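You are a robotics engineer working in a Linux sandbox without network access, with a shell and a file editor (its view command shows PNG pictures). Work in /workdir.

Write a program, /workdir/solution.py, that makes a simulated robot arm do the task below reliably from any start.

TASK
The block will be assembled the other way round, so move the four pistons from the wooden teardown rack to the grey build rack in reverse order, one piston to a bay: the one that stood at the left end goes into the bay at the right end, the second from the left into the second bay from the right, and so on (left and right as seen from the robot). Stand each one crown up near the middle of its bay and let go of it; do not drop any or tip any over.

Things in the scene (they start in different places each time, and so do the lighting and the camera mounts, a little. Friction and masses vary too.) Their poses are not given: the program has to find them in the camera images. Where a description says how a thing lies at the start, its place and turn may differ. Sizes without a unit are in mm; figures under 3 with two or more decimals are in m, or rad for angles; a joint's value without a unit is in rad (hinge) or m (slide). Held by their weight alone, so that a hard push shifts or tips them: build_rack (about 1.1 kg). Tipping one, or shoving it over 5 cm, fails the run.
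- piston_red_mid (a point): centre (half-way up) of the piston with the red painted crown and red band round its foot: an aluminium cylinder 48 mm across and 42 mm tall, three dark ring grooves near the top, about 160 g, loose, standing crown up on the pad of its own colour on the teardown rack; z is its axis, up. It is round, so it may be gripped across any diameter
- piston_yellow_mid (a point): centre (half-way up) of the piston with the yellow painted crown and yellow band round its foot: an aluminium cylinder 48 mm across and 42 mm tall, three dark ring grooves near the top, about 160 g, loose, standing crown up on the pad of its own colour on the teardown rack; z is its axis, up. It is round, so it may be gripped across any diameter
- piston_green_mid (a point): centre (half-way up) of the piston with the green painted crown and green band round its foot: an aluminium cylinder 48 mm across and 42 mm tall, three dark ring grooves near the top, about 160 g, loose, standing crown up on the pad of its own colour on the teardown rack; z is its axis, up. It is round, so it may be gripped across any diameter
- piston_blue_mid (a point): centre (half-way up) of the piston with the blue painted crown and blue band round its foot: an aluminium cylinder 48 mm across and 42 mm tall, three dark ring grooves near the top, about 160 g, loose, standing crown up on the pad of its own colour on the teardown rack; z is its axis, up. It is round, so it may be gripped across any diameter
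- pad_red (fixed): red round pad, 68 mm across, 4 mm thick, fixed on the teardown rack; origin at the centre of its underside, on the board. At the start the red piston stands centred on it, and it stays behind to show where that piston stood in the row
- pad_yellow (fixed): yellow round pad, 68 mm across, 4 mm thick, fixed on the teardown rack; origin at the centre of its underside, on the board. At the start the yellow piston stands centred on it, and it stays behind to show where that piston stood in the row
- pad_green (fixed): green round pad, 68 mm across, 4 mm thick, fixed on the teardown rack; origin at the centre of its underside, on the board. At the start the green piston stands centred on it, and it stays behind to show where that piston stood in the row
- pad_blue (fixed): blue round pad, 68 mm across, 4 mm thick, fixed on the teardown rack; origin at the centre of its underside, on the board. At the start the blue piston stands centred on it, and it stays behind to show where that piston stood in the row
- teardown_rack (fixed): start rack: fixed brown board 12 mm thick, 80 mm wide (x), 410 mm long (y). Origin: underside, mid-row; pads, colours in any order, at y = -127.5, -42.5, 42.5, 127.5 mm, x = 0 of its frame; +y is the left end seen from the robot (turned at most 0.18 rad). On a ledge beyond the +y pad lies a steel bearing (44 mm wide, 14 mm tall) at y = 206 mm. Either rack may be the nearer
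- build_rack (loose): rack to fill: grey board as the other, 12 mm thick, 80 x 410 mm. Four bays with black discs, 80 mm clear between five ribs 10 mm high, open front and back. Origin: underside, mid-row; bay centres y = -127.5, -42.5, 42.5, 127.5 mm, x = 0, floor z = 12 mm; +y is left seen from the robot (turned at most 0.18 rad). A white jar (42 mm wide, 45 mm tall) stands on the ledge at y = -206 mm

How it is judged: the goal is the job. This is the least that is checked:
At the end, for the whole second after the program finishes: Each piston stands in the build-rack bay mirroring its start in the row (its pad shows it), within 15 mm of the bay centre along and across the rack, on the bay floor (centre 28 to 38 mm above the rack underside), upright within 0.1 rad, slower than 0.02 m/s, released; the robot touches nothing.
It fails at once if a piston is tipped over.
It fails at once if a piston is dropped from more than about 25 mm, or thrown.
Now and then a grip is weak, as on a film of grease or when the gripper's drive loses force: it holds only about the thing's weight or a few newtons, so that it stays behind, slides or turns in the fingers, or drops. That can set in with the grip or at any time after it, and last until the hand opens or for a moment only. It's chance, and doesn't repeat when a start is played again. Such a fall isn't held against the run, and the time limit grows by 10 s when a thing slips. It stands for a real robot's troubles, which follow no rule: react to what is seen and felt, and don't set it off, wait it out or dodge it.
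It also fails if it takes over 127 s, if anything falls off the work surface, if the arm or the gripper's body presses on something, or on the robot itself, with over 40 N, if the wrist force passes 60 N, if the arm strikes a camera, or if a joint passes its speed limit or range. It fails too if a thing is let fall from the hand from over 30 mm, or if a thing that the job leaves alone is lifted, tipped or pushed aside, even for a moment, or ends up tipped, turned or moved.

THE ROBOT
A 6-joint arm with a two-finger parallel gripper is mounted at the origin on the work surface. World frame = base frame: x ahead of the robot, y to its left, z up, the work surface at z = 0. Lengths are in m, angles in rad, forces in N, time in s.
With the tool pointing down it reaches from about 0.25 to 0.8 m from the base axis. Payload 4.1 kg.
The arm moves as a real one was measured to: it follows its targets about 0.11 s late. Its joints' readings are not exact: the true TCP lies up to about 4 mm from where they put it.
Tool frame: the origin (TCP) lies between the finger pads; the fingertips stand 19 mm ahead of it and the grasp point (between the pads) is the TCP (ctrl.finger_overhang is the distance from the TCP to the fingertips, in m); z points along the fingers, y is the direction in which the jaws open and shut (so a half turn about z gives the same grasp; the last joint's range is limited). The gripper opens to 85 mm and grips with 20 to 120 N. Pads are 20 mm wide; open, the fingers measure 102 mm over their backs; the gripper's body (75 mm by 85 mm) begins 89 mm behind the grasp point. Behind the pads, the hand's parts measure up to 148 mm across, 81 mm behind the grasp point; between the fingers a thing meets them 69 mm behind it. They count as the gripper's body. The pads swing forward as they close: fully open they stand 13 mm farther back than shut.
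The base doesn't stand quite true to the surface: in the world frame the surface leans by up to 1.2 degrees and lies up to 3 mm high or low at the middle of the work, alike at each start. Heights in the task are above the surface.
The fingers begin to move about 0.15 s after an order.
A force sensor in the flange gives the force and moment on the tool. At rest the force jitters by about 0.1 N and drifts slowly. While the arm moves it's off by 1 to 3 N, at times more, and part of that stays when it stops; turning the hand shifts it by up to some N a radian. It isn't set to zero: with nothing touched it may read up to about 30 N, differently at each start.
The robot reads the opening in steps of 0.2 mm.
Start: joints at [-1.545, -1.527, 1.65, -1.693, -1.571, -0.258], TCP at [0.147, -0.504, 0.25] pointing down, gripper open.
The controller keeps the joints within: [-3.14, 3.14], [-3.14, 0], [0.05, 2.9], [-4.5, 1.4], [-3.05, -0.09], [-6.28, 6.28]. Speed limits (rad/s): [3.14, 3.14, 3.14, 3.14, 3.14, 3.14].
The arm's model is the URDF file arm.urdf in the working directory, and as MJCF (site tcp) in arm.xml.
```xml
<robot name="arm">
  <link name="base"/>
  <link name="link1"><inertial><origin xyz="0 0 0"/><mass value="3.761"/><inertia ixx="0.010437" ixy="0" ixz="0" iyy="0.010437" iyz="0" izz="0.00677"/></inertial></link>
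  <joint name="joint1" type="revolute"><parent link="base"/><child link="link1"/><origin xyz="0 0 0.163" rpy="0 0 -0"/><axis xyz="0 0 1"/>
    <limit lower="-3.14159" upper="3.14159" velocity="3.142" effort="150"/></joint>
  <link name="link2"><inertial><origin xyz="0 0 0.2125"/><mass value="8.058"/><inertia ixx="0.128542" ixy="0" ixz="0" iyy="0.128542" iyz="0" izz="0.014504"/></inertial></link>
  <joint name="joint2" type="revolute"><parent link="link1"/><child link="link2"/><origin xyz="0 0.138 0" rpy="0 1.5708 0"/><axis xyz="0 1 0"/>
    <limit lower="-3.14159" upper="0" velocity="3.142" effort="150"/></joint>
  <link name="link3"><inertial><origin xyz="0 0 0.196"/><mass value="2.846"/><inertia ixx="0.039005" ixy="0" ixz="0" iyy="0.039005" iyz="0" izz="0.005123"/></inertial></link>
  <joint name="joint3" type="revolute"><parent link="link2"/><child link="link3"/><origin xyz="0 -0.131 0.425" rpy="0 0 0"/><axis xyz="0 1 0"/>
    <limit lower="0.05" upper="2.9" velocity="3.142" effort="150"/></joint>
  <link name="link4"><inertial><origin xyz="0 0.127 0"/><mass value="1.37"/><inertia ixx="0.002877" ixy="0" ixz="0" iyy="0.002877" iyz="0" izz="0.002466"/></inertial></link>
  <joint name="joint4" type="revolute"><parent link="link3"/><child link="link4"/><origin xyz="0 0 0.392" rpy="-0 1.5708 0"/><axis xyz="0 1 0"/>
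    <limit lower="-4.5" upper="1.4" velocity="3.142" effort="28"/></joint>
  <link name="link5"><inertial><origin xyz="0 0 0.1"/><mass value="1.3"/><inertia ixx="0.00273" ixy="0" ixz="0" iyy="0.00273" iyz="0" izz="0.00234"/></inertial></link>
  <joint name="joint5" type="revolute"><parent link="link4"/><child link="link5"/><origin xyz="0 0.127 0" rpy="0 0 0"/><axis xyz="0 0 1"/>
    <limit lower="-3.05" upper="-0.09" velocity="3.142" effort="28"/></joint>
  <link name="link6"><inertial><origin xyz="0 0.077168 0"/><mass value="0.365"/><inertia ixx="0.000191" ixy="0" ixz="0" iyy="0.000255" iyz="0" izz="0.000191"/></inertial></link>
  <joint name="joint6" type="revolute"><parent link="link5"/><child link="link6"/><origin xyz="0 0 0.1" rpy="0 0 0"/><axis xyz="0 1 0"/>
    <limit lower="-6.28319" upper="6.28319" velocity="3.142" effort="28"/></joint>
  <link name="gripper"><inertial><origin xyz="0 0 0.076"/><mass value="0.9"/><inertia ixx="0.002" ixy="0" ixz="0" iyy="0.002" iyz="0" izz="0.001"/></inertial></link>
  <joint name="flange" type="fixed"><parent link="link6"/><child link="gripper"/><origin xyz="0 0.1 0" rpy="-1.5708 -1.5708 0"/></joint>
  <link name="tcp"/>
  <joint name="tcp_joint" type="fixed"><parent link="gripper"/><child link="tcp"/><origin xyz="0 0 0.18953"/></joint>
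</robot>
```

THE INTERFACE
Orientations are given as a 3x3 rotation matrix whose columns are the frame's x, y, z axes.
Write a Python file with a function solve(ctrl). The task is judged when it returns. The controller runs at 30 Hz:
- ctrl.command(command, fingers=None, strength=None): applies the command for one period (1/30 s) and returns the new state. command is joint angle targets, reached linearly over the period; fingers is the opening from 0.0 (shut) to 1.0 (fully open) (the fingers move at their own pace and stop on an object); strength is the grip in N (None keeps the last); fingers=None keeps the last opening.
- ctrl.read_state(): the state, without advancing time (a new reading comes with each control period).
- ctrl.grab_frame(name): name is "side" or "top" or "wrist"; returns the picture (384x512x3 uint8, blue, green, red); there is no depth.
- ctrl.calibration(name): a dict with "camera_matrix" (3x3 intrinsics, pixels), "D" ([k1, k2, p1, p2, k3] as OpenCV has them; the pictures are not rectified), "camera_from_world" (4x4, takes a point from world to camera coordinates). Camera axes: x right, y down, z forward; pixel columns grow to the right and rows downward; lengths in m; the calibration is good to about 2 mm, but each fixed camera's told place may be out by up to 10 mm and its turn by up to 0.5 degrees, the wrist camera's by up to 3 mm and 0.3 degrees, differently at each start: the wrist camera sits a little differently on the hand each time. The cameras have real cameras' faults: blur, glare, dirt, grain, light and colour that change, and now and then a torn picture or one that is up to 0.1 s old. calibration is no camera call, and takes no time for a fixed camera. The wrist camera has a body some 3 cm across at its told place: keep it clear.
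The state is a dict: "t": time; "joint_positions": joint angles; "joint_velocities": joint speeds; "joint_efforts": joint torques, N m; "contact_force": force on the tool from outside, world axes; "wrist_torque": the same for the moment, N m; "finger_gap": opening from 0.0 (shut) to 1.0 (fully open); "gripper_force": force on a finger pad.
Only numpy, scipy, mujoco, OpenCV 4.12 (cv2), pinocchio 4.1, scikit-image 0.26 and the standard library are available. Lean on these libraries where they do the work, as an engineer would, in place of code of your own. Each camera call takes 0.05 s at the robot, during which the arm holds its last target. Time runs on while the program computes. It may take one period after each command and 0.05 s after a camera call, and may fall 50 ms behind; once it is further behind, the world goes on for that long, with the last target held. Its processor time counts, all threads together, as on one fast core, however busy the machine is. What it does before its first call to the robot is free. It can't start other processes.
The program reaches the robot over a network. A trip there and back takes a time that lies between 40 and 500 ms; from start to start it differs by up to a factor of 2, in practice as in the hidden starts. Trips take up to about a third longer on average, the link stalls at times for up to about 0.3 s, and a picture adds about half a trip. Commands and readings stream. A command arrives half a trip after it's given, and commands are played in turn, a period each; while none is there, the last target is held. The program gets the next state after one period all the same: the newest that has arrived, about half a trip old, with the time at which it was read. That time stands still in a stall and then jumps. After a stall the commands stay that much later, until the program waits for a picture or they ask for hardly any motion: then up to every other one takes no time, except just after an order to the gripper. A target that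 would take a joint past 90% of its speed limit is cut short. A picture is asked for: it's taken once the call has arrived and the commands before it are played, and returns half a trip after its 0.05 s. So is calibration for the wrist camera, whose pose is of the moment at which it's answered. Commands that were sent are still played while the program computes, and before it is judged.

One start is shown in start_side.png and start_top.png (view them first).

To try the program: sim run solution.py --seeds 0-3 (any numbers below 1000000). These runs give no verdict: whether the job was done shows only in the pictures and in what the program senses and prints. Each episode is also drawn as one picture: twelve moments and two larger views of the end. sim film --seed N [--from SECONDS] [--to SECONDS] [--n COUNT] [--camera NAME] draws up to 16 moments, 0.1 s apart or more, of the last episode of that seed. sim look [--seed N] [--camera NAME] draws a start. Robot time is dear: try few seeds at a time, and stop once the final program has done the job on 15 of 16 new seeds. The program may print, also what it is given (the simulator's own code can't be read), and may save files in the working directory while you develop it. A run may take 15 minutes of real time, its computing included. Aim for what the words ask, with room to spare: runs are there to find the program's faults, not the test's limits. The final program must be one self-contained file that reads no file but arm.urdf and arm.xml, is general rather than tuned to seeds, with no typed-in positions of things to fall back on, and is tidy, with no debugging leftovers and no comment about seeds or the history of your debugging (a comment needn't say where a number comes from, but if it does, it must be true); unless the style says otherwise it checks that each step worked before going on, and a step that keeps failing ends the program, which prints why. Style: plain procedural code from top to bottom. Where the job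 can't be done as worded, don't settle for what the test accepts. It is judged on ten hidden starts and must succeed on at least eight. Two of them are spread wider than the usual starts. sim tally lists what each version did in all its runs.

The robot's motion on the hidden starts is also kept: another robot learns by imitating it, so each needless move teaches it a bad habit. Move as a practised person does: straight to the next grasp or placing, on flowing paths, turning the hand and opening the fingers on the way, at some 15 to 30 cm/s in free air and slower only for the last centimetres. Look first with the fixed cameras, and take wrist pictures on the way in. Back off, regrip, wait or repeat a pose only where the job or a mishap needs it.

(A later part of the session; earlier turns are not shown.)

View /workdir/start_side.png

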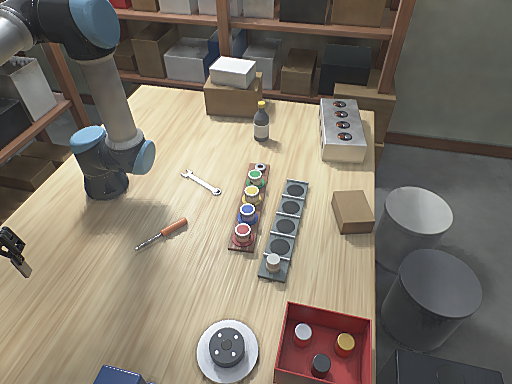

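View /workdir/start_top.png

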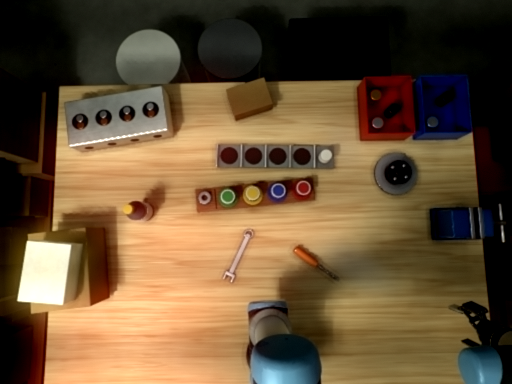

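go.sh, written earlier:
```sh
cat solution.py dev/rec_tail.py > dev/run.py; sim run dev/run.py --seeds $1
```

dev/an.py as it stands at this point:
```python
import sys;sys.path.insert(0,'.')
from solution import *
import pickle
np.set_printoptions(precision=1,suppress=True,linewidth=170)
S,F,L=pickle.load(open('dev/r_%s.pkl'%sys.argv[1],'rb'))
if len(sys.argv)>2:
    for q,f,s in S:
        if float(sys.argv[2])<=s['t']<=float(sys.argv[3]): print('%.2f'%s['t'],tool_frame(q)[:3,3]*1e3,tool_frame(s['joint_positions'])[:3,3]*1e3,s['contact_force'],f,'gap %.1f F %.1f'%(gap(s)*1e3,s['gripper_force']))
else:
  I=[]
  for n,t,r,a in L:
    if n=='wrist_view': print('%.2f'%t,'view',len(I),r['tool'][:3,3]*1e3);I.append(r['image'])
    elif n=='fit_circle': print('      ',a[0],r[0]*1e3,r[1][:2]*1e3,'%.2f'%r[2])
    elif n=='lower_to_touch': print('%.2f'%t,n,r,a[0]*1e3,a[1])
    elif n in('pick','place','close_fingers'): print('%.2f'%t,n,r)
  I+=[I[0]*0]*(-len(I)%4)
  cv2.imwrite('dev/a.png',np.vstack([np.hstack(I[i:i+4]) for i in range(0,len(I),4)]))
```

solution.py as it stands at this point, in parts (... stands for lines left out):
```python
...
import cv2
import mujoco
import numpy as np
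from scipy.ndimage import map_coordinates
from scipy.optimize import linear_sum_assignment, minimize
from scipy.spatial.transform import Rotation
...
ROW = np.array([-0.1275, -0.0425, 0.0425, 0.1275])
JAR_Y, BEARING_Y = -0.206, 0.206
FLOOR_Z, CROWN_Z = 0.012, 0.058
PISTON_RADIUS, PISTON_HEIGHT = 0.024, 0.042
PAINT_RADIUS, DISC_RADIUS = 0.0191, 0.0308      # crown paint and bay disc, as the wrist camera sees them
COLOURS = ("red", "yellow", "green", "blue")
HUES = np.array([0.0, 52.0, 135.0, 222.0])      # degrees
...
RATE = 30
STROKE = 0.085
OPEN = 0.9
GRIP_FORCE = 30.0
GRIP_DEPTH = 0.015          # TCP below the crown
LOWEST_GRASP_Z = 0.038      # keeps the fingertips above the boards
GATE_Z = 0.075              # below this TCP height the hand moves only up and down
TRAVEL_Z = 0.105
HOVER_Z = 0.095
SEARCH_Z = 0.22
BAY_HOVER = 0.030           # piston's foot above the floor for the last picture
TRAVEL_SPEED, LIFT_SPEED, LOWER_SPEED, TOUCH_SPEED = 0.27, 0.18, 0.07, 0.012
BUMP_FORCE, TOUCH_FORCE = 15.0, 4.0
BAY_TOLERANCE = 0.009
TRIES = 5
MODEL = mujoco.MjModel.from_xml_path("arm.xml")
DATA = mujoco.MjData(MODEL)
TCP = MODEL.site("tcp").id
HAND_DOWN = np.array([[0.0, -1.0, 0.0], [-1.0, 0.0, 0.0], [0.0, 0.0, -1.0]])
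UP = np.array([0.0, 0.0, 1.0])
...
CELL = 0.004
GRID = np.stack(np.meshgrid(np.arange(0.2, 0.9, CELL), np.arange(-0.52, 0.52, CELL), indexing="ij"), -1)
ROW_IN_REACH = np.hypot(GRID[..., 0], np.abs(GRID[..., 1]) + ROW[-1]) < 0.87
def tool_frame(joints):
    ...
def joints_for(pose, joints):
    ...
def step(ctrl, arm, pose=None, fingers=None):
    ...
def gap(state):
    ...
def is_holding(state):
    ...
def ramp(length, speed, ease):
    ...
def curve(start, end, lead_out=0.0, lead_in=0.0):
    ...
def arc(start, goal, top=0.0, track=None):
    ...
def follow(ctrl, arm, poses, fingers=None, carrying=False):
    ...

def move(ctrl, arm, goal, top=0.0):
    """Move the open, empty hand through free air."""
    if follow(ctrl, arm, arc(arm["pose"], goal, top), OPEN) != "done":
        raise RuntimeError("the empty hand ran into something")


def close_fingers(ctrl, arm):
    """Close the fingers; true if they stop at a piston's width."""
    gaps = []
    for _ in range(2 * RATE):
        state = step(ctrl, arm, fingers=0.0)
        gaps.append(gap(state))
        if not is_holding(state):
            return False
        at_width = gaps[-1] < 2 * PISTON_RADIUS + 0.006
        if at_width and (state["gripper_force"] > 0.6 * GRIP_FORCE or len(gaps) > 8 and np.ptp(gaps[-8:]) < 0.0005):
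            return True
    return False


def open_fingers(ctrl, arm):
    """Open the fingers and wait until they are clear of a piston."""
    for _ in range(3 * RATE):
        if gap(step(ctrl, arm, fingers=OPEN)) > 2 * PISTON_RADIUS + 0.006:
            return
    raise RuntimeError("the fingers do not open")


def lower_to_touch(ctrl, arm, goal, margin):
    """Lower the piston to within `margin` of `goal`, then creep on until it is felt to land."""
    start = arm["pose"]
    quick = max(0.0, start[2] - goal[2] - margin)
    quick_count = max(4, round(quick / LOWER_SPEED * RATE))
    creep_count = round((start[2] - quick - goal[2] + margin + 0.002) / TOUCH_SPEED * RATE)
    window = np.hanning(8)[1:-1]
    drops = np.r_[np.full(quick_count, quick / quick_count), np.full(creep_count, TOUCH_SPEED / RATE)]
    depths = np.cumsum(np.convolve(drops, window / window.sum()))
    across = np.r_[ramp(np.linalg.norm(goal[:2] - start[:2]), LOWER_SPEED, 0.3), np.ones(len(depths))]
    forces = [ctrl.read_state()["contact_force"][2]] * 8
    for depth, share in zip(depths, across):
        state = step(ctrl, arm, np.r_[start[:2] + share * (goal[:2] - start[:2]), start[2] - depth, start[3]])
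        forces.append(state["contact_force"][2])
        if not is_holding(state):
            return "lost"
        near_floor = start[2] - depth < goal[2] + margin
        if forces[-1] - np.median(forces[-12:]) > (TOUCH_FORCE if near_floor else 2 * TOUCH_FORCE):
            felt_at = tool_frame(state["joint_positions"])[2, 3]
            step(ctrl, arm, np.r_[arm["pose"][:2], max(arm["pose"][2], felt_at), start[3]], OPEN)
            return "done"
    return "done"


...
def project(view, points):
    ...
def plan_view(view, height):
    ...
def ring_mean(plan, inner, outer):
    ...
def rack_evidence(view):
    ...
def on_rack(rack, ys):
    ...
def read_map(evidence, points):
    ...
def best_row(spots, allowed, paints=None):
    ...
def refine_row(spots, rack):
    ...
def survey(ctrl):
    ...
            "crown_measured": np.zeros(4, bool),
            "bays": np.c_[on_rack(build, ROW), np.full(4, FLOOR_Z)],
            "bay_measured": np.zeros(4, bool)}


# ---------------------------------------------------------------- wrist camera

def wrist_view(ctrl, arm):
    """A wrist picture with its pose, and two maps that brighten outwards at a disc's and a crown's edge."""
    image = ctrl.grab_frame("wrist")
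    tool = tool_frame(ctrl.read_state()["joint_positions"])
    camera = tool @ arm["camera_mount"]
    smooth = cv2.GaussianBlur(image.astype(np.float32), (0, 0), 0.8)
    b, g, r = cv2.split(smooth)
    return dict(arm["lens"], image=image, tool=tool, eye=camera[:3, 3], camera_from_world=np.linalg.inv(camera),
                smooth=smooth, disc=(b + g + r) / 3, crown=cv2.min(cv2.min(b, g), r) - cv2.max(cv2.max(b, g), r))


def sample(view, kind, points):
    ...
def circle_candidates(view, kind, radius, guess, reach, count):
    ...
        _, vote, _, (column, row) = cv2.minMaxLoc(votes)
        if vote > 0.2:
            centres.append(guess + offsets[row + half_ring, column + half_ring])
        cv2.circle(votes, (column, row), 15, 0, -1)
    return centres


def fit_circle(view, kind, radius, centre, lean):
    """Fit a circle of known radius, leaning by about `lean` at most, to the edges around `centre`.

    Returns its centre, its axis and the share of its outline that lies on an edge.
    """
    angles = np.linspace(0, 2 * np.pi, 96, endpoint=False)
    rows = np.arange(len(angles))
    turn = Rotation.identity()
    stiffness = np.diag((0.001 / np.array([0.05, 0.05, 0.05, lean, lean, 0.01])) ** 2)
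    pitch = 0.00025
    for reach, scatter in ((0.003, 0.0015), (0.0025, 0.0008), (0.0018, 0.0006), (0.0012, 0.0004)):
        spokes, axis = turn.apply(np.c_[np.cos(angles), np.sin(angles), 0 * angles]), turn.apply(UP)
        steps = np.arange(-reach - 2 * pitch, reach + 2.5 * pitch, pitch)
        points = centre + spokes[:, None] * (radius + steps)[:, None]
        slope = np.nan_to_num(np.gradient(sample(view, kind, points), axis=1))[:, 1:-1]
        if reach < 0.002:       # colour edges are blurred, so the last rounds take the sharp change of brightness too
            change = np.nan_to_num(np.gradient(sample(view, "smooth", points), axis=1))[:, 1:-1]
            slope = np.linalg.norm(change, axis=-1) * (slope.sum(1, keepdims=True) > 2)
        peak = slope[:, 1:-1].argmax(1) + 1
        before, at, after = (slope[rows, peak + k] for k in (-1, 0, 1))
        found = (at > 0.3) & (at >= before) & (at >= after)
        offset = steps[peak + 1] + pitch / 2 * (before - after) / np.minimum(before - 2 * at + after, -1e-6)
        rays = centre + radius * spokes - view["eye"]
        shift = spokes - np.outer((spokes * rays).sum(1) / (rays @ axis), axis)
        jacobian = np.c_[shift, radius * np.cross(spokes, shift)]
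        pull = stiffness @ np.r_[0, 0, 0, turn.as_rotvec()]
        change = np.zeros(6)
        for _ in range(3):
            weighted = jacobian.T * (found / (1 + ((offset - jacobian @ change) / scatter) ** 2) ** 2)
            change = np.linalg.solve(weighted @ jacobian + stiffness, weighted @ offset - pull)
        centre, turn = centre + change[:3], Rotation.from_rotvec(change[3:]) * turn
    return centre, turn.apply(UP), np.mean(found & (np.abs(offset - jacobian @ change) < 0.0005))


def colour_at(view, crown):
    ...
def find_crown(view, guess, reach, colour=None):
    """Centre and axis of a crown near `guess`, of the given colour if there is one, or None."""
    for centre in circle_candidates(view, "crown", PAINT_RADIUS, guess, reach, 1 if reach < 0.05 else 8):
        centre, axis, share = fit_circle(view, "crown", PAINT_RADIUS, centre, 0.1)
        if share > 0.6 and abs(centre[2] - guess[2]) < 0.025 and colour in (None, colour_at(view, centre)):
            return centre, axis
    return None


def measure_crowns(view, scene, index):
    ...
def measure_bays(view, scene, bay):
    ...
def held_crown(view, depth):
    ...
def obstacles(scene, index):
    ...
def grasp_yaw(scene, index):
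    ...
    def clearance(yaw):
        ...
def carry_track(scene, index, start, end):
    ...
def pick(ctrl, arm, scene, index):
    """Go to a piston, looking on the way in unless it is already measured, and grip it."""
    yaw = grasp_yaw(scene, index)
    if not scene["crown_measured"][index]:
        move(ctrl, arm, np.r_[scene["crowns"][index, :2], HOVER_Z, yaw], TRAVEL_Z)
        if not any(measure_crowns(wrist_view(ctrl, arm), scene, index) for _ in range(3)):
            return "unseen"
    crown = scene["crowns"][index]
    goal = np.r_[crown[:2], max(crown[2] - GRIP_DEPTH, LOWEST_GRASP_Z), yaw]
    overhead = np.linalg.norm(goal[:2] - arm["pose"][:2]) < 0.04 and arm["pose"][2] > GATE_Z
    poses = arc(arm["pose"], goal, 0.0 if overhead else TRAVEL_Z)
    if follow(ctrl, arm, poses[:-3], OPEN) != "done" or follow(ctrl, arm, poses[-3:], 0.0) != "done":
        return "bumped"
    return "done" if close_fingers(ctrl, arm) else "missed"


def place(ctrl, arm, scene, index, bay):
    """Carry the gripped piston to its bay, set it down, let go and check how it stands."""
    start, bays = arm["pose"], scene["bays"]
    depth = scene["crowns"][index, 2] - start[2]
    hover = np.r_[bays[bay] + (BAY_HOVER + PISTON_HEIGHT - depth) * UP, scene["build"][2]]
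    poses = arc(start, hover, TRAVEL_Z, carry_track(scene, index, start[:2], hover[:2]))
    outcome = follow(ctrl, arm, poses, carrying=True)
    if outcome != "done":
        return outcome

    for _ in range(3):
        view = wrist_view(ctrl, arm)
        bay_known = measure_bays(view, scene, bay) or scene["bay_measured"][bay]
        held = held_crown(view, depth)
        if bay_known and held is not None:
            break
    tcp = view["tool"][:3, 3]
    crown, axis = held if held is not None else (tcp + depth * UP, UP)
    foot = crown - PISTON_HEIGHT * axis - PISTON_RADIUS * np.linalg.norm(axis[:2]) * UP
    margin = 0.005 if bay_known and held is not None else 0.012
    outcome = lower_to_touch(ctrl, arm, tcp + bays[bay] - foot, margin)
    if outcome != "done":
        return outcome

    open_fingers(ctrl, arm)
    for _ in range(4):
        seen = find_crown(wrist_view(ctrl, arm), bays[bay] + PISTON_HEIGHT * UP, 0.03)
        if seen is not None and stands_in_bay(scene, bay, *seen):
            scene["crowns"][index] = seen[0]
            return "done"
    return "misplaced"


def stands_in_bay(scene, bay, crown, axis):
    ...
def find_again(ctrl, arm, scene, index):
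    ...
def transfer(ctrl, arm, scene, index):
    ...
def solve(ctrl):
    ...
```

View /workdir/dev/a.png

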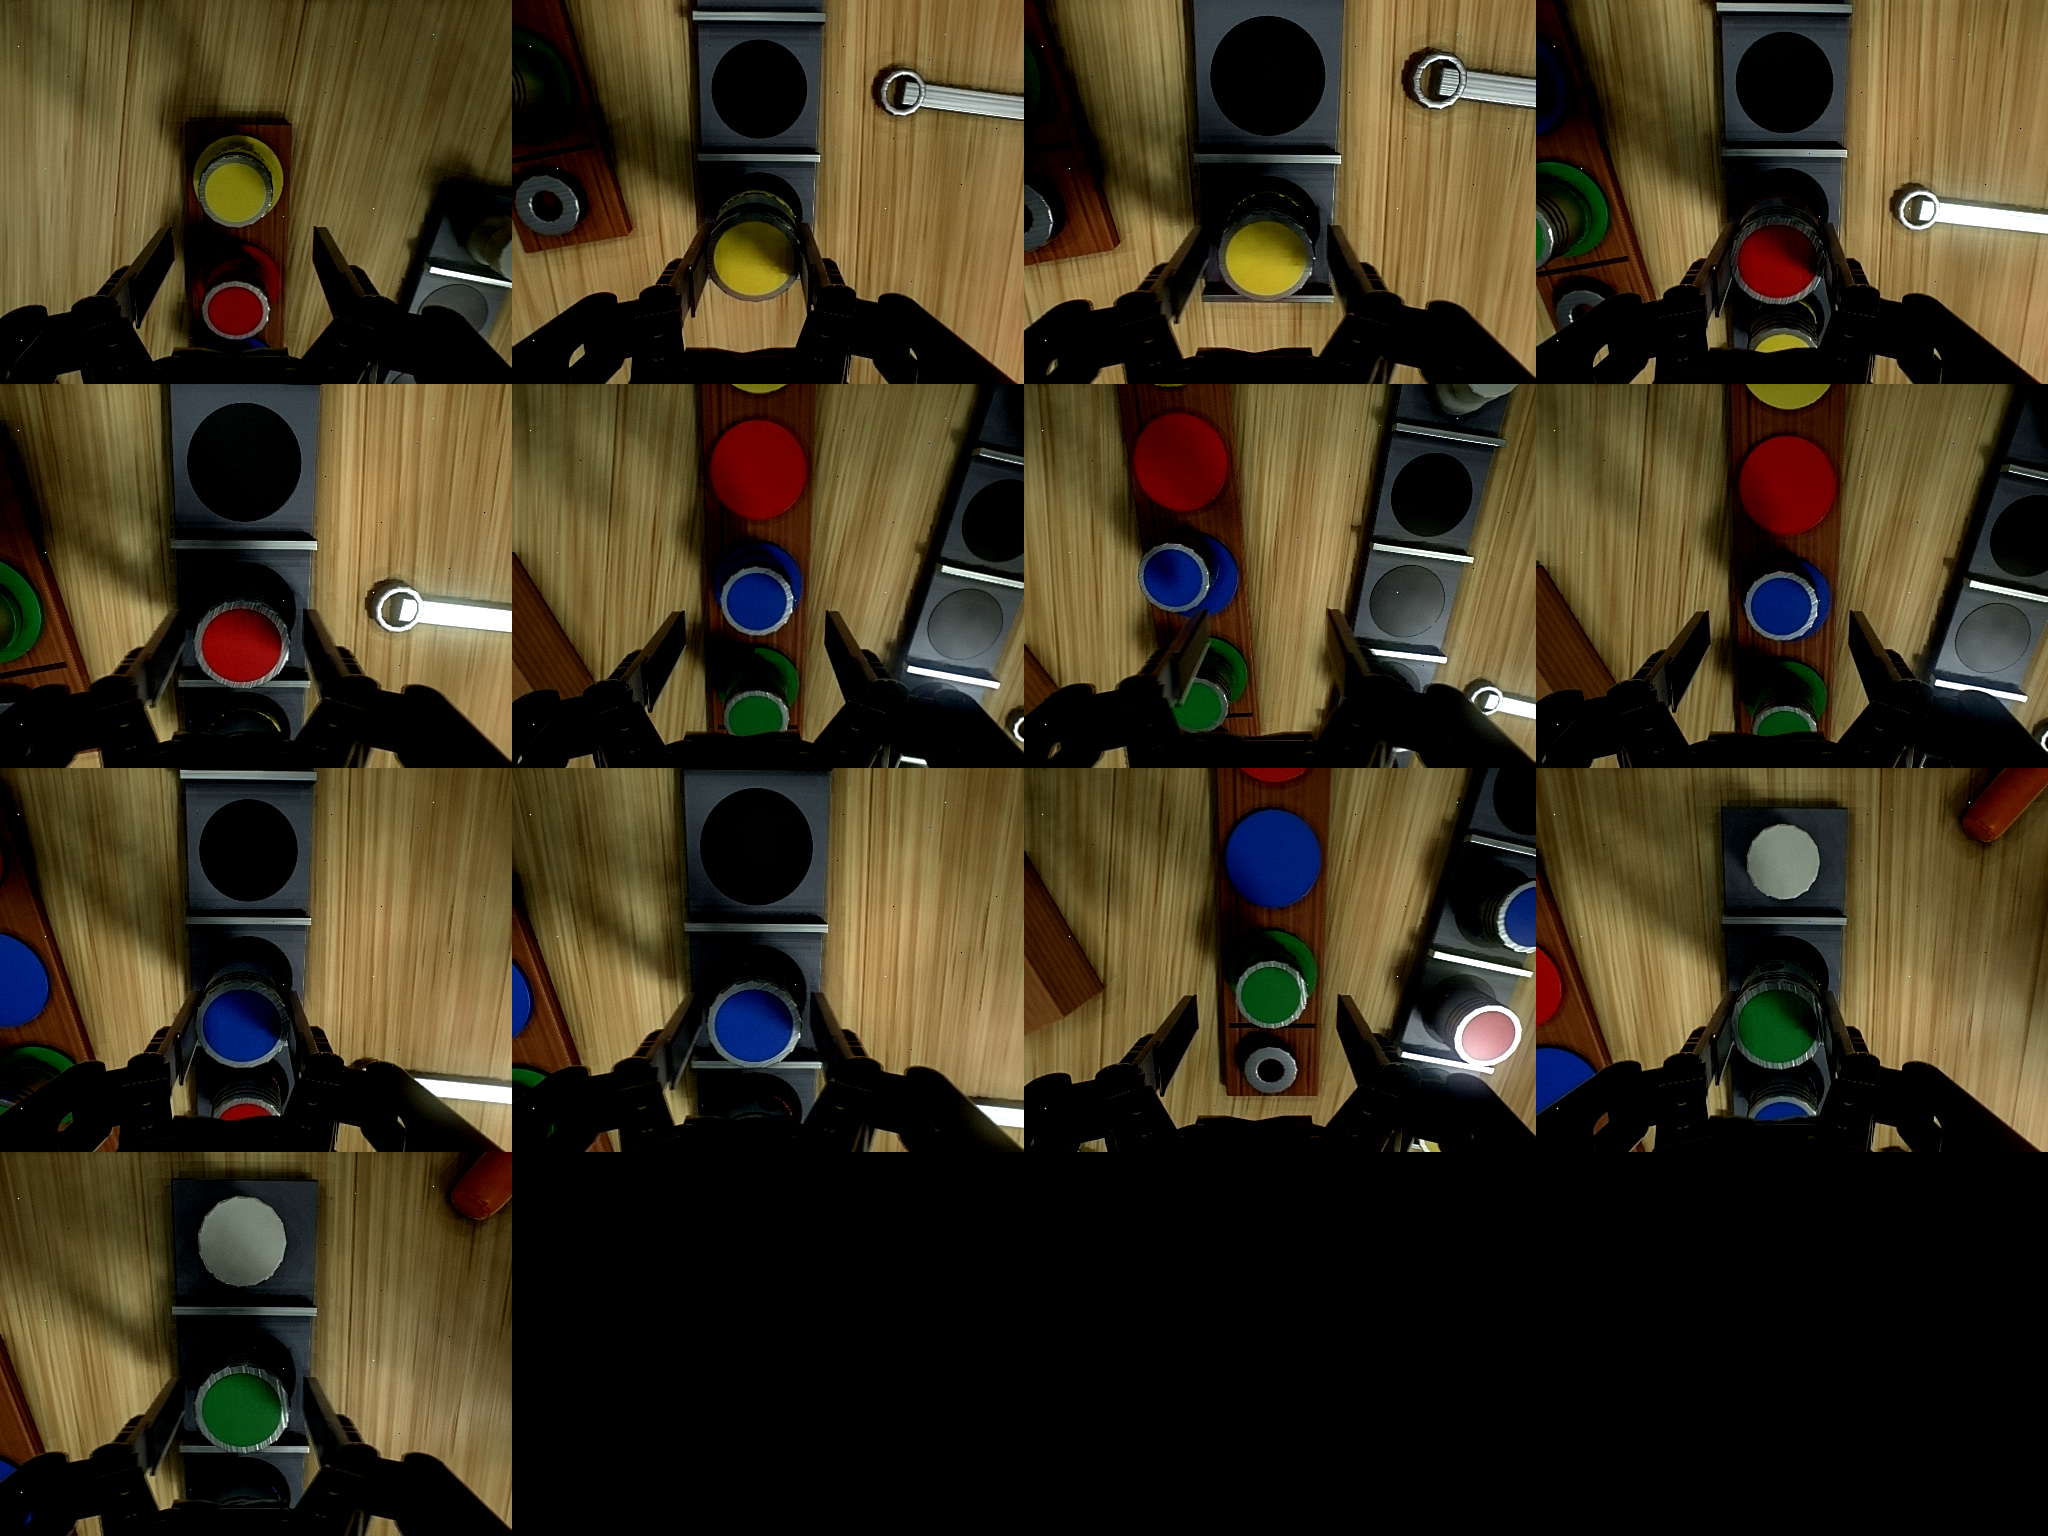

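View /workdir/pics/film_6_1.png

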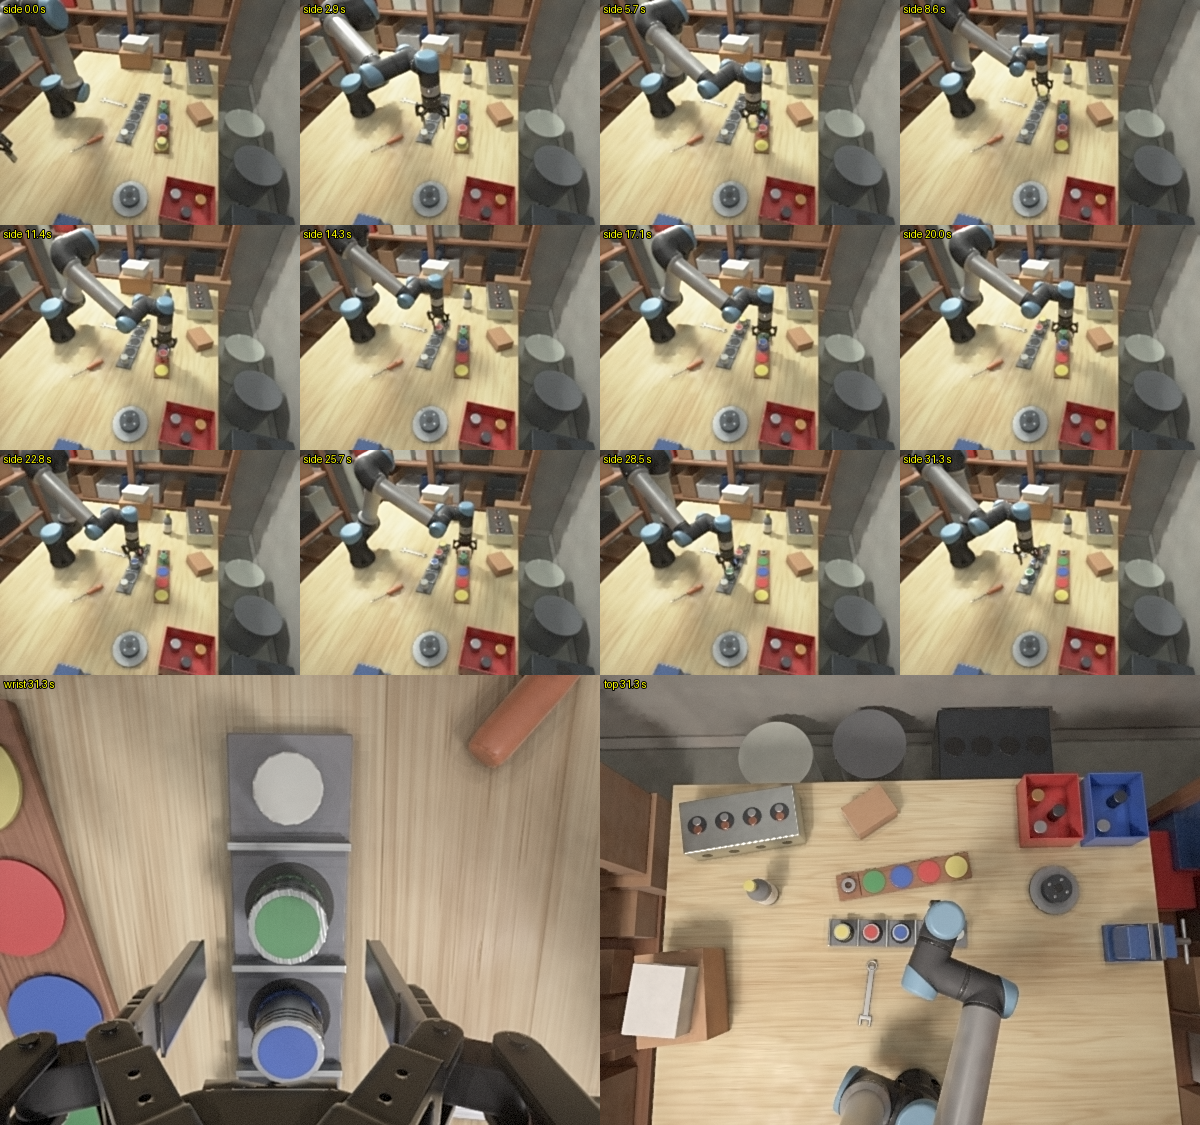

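```bash
cd /workdir; python3 dev/an.py 60383 17.05 18.4;  python3 dev/an.py 60383 22.6 23.1; sim film --seed 1 --from 17.2 --to 18.4 --n 12 --camera wrist
```

```text
17.07 [638.7  24.6  40.8] [638.6  24.6  41. ] [ 0.9 -8.1 -3.3] 0.0 gap 68.1 F 0.0
17.10 [638.7  24.6  40.8] [638.7  24.6  40.9] [ 0.8 -7.7 -3.1] 0.0 gap 64.5 F 0.0
17.13 [638.7  24.6  40.8] [638.7  24.6  40.9] [ 0.6 -7.7 -2.8] 0.0 gap 59.4 F 0.0
17.17 [638.7  24.6  40.8] [638.7  24.6  40.8] [-1.  -7.6  1.1] 0.0 gap 54.5 F 1.8
17.21 [638.7  24.6  40.8] [638.7  24.6  40.8] [ 0.4 -7.1 -1.6] 0.0 gap 48.3 F 0.5
17.23 [638.7  24.6  40.8] [638.9  24.5  41.1] [ 2.5 -8.5 -0.6] 0.0 gap 45.9 F 32.2
17.27 [638.7  24.6  41. ] [639.   24.5  41.2] [ 0.6 -7.7 -0.4] None gap 45.9 F 32.6
17.30 [638.7  24.6  41.7] [639.   24.5  41.2] [ 0.2 -7.5  0.9] None gap 45.9 F 32.6
17.34 [638.7  24.6  43.3] [639.   24.5  41.2] [ 0.6 -7.8  0.3] None gap 45.9 F 32.6
17.37 [638.7  24.6  46.2] [639.   24.5  41.2] [ 1.6 -7.9 -1.1] None gap 45.9 F 32.5
17.40 [638.7  24.6  50.4] [638.9  24.6  41.3] [ 1.  -8.  -4.3] None gap 45.9 F 32.2
17.44 [638.7  24.6  55.6] [638.6  24.6  41.9] [ 0.7 -7.7 -5.6] None gap 45.9 F 32.0
17.47 [638.7  24.6  61.2] [638.5  24.6  42.7] [ 1.5 -7.6 -5.8] None gap 45.9 F 32.0
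17.50 [638.7  24.6  67.1] [638.4  24.6  44.8] [ 1.2 -7.8 -7.2] None gap 45.9 F 32.0
17.53 [638.7  24.6  72.9] [638.3  24.6  47.9] [ 1.4 -6.9 -6.8] None gap 46.4 F 23.2
17.57 [638.6  24.6  78.7] [638.4  24.6  53.1] [ 0.9 -7.3 -6.6] None gap 46.6 F 18.3
17.60 [638.2  24.6  84.6] [638.4  24.6  56.8] [ 0.7 -7.4 -5.3] None gap 46.6 F 18.0
17.64 [637.   24.7  90.3] [638.5  24.6  63.5] [ 0.1 -7.7 -5.9] None gap 46.6 F 17.2
17.68 [634.7  24.8  95.4] [638.6  24.6  69.1] [ 1.1 -7.7 -5.5] None gap 46.6 F 16.2
17.71 [631.1  25.   99.6] [638.5  24.6  74.9] [ 2.  -6.1 -5.7] None gap 46.6 F 14.9
17.74 [626.1  25.3 102.5] [638.   24.6  80.6] [ 1.3 -5.7 -4.8] None gap 46.6 F 12.9
17.77 [619.7  25.6 104.2] [636.9  24.6  86.2] [ 1.4 -7.8 -4. ] None gap 46.6 F 9.7
17.81 [612.2  26.  104.8] [635.   24.7  91.4] [ 2.2 -8.1 -3.2] None gap 42.1 F 0.0
17.83 [604.   26.5 105. ] [632.8  24.8  94.7] [ 2.8 -7.  -2.4] None gap 36.2 F 0.0
17.88 [596.7  26.9 105. ] [627.7  25.1  99.3] [ 3.4 -7.9 -2. ] 0.9 gap 26.2 F 0.0
17.90 [590.4  27.2 105. ] [623.7  25.3 101.3] [ 3.1 -7.4 -2.1] 0.9 gap 20.2 F 0.0
17.93 [585.2  27.5 105. ] [617.5  25.6 103. ] [ 2.  -6.2 -2.5] 0.9 gap 12.0 F 0.0
17.97 [581.1  27.7 105. ] [610.5  26.  104. ] [ 2.1 -7.4 -3.3] 0.9 gap 4.0 F 0.0
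18.01 [578.   27.9 105. ] [601.8  26.5 104.6] [ 0.3 -7.4 -3.7] 0.9 gap 0.2 F 0.0
18.04 [576.1  28.  105. ] [595.4  26.9 104.9] [ 0.7 -7.  -3.6] 0.9 gap 0.0 F 0.0
18.07 [575.2  28.  105. ] [591.2  27.2 105. ] [ 0.8 -6.8 -2.5] 0.9 gap 2.4 F 0.0
18.11 [575.2  28.  105. ] [585.2  27.5 105.1] [ 1.2 -7.8 -3. ] 0.9 gap 8.4 F 0.0
18.13 [575.2  28.  105. ] [582.4  27.7 105.1] [ 0.2 -7.2 -3.5] 0.9 gap 12.2 F 0.0
18.18 [575.2  28.  105. ] [579.   27.9 105.2] [ 0.2 -7.9 -3.1] 0.9 gap 18.4 F 0.0
18.20 [575.2  28.  105. ] [577.6  28.  105.2] [ 0.9 -8.2 -2.8] 0.9 gap 22.0 F 0.0
18.23 [575.2  28.  105. ] [576.6  28.  105.2] [ 0.3 -8.3 -2.9] 0.9 gap 27.1 F 0.0
18.27 [575.2  28.  105. ] [576.   28.  105.2] [ 1.2 -8.2 -3.2] 0.9 gap 32.1 F 0.0
18.30 [575.2  28.  105. ] [575.7  28.  105.2] [ 1.4 -8.  -3.4] 0.9 gap 37.0 F 0.0
18.33 [575.2  28.  105. ] [575.5  28.  105.1] [ 1.2 -8.3 -3.3] 0.9 gap 42.1 F 0.0
18.37 [575.2  28.  105. ] [575.3  28.  105.1] [ 1.2 -8.2 -2.9] 0.9 gap 47.0 F 0.0
22.62 [463.1  34.2  41.8] [463.2  34.2  51.7] [ 0.5 -8.1 -4.2] None gap 45.9 F 32.2
22.65 [463.1  34.2  40.5] [463.1  34.2  49.4] [ 0.  -8.5 -3.9] None gap 45.9 F 32.2
22.68 [463.1  34.2  39.7] [463.1  34.2  47.2] [ 0.9 -8.4 -4.1] None gap 45.9 F 32.2
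22.71 [463.1  34.2  39.2] [463.1  34.2  45.6] [ 0.6 -8.2 -5.1] None gap 45.9 F 32.2
22.74 [463.1  34.2  38.8] [463.   34.2  43.7] [ 0.8 -8.6 -5. ] None gap 45.9 F 32.2
22.77 [463.1  34.2  38.4] [463.   34.2  42.1] [ 1.3 -8.1 -4.1] None gap 45.9 F 32.2
22.82 [463.1  34.2  38. ] [463.   34.2  40.7] [ 0.6 -8.4 -4.6] None gap 45.9 F 32.2
22.84 [463.1  34.2  37.6] [463.   34.2  40. ] [ 0.7 -7.7 -4.4] None gap 45.9 F 32.2
22.88 [463.1  34.2  37.2] [463.   34.2  39.2] [ 0.3 -7.3 -2.9] None gap 45.9 F 32.4
22.92 [463.1  34.2  36.8] [463.3  34.1  38.9] [-3.2 -6.8 13.7] None gap 45.9 F 33.8
22.95 [463.1  34.2  38.9] [463.6  34.1  38.9] [-4.3 -6.2 20.5] 0.9 gap 45.9 F 34.4
22.98 [463.1  34.2  38.9] [463.8  34.   38.8] [-6.  -6.5 25.3] 0.9 gap 45.9 F 34.8
23.01 [463.1  34.2  38.9] [464.1  34.   38.8] [-6.9 -6.1 29.4] 0.9 gap 45.9 F 35.1
23.05 [463.1  34.2  38.9] [464.  34.  39.] [ 0.4 -7.1  6.9] 0.9 gap 45.9 F 33.2
23.08 [463.1  34.2  38.9] [463.8  34.   39. ] [ 1.2 -7.   0.8] 0.9 gap 45.9 F 32.6
picture: /workdir/pics/part_0_1.png
```

View /workdir/pics/part_0_1.png

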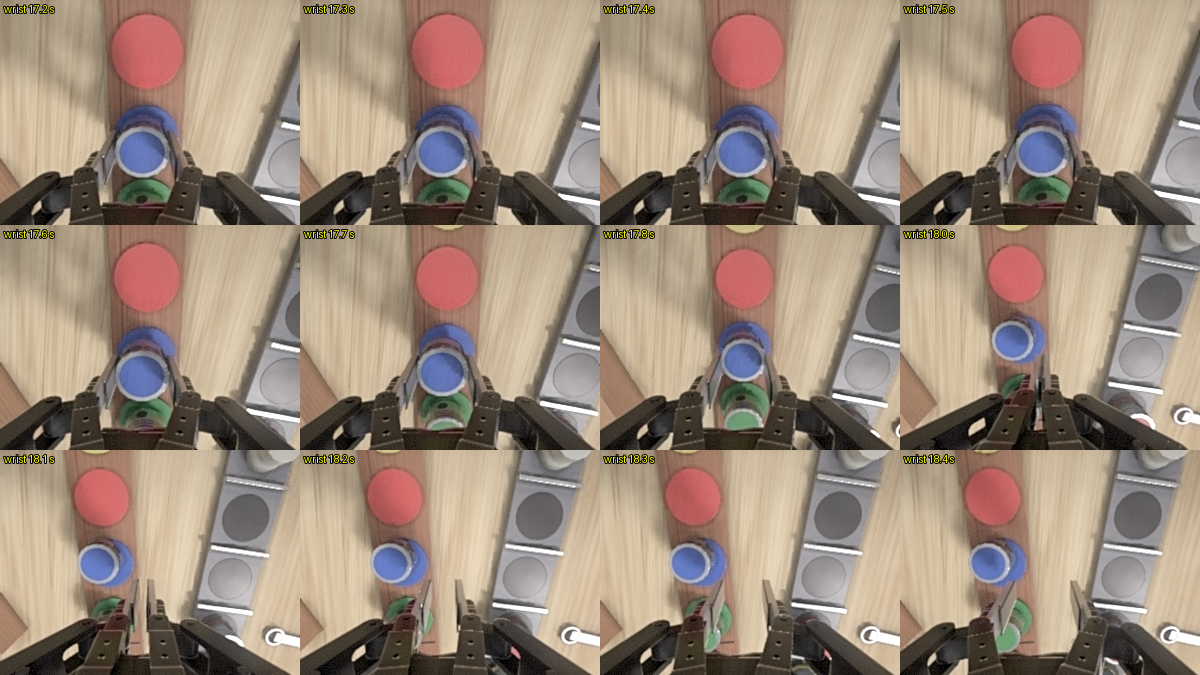

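```bash
cd /workdir; python3 - <<'E'
s=open('solution.py').read()
s=s.replace('''    image = ctrl.grab_frame("wrist")
''','''    state = ctrl.read_state()
    for _ in range(RATE // 2):
        if np.linalg.norm(tool_frame(state["joint_positions"])[:3, 3] - arm["pose"][:3]) < 0.0025:
            break
        state = step(ctrl, arm)
    image = ctrl.grab_frame("wrist")
''').replace("margin = 0.005 if","margin = 0.006 if")
open('solution.py','w').write(s)
E
cat > dev/sum.py <<'E'
import sys;sys.path.insert(0,'.')
from solution import *
import pickle
np.set_printoptions(precision=1,suppress=True,linewidth=170)
for tag in sys.argv[1:]:
    S,F,L=pickle.load(open('dev/r_%s.pkl'%tag,'rb'))
    T=np.array([s['t'] for q,f,s in S]);Z=np.array([tool_frame(s['joint_positions'])[2,3] for q,f,s in S]);Fz=np.array([s['contact_force'][2] for q,f,s in S]);G=np.array([s['gripper_force'] for q,f,s in S])
    o=[];g=[]
    for n,t,r,a in L:
        if n=='close_fingers':t0=t
        if n=='lower_to_touch':
            k=np.searchsorted(T,t);o.append('%.1f/%.0fN'%((Z[k]-a[0][2])*1e3,Fz[k:k+6].max()-Fz[k-8]));g.append('%.0f'%G[(T>t0)&(T<t)].min())
    sh=[r[2] for n,t,r,a in L if n=='fit_circle']
    print(tag,'touch',o,'grip',g,'views',sum(n=='wrist_view' for n,*_ in L),'shares',np.sort(sh)[:5]*100)
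E
sh dev/go.sh 2-7 | tee dev/out.txt; python3 dev/sum.py $(grep tag dev/out.txt | awk '{print $2}')
```

```text
seed 2: ran (29.16 s, 0.35 s of it while the program computed)
  peaks (forces smoothed over 0.04 s; joint_speed as a share of its limit): {'wrist_N': 14.77, 'joint_speed': 0.26}
  printed:
    green piston stands in bay 4 from the right, 1.1 mm off its centre
    red piston stands in bay 3 from the right, 1.0 mm off its centre
    blue piston stands in bay 2 from the right, 0.7 mm off its centre
    yellow piston stands in bay 1 from the right, 0.5 mm off its centre
    all four pistons are in the build rack
    tag 23545
seed 3: ran (30.2 s, 0.33 s of it while the program computed)
  peaks (forces smoothed over 0.04 s; joint_speed as a share of its limit): {'wrist_N': 27.43, 'joint_speed': 0.26}
  printed:
    red piston stands in bay 4 from the right, 0.4 mm off its centre
    blue piston stands in bay 3 from the right, 0.5 mm off its centre
    yellow piston stands in bay 2 from the right, 0.2 mm off its centre
    green piston stands in bay 1 from the right, 0.4 mm off its centre
    all four pistons are in the build rack
    tag 40650
seed 4: ran (28.87 s, 0.36 s of it while the program computed)
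  peaks (forces smoothed over 0.04 s; joint_speed as a share of its limit): {'wrist_N': 18.91, 'joint_speed': 0.28}
  printed:
    blue piston stands in bay 4 from the right, 0.4 mm off its centre
    green piston stands in bay 3 from the right, 0.5 mm off its centre
    yellow piston stands in bay 2 from the right, 0.6 mm off its centre
    red piston stands in bay 1 from the right, 0.4 mm off its centre
    all four pistons are in the build rack
    tag 45669
seed 5: stopped at 14.37 s: the force at the wrist passed 60 N (14.37 s, 0.48 s of it while the program computed)
  peaks (forces smoothed over 0.04 s; joint_speed as a share of its limit): {'wrist_N': 62.86, 'joint_speed': 0.22}
  printed:
    green piston: bumped, looking for it again
    green piston: bumped, looking for it again
seed 6: ran (35.73 s, 0.41 s of it while the program computed)
  peaks (forces smoothed over 0.04 s; joint_speed as a share of its limit): {'wrist_N': 14.09, 'joint_speed': 0.27}
  printed:
    red piston stands in bay 4 from the right, 0.4 mm off its centre
    yellow piston: bumped, looking for it again
    yellow piston stands in bay 3 from the right, 1.8 mm off its centre
    blue piston: bumped, looking for it again
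    blue piston stands in bay 2 from the right, 0.2 mm off its centre
    green piston stands in bay 1 from the right, 0.6 mm off its centre
    all four pistons are in the build rack
    tag 18671
seed 7: ran (9.56 s, 0.84 s of it while the program computed)
  peaks (forces smoothed over 0.04 s; joint_speed as a share of its limit): {'wrist_N': 7.16, 'joint_speed': 0.22}
  printed:
    green piston: lost, looking for it again
    stopped: the green piston is nowhere to be seen crown up
    tag 36549
seed 2 drawn, picture: /workdir/pics/film_12_2.png
seed 3 drawn, picture: /workdir/pics/film_12_3.png
seed 4 drawn, picture: /workdir/pics/film_12_4.png
seed 5 drawn, picture: /workdir/pics/film_12_5.png
seed 6 drawn, picture: /workdir/pics/film_12_6.png
seed 7 drawn, picture: /workdir/pics/film_12_7.png
6 run
23545 touch ['0.8/17N', '1.0/17N', '2.4/5N', '1.0/19N'] grip ['31', '32', '29', '32'] views 11 shares [66.7 81.2 91.7 91.7 93.8]
40650 touch ['0.3/28N', '0.0/5N', '3.1/30N', '1.5/32N'] grip ['32', '29', '33', '32'] views 10 shares [62.5 64.6 76.  91.7 91.7]
45669 touch ['0.9/16N', '1.8/20N', '2.0/22N', '0.7/20N'] grip ['11', '31', '31', '32'] views 11 shares [51.  62.5 78.1 86.5 88.5]
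18671 touch ['0.8/14N', '-0.9/17N', '1.9/16N', '1.1/17N'] grip ['31', '31', '32', '32'] views 14 shares [54.2 70.8 72.9 76.  82.3]
36549 touch [] grip [] views 5 shares [13.5 15.6 19.8 20.8 21.9]
```

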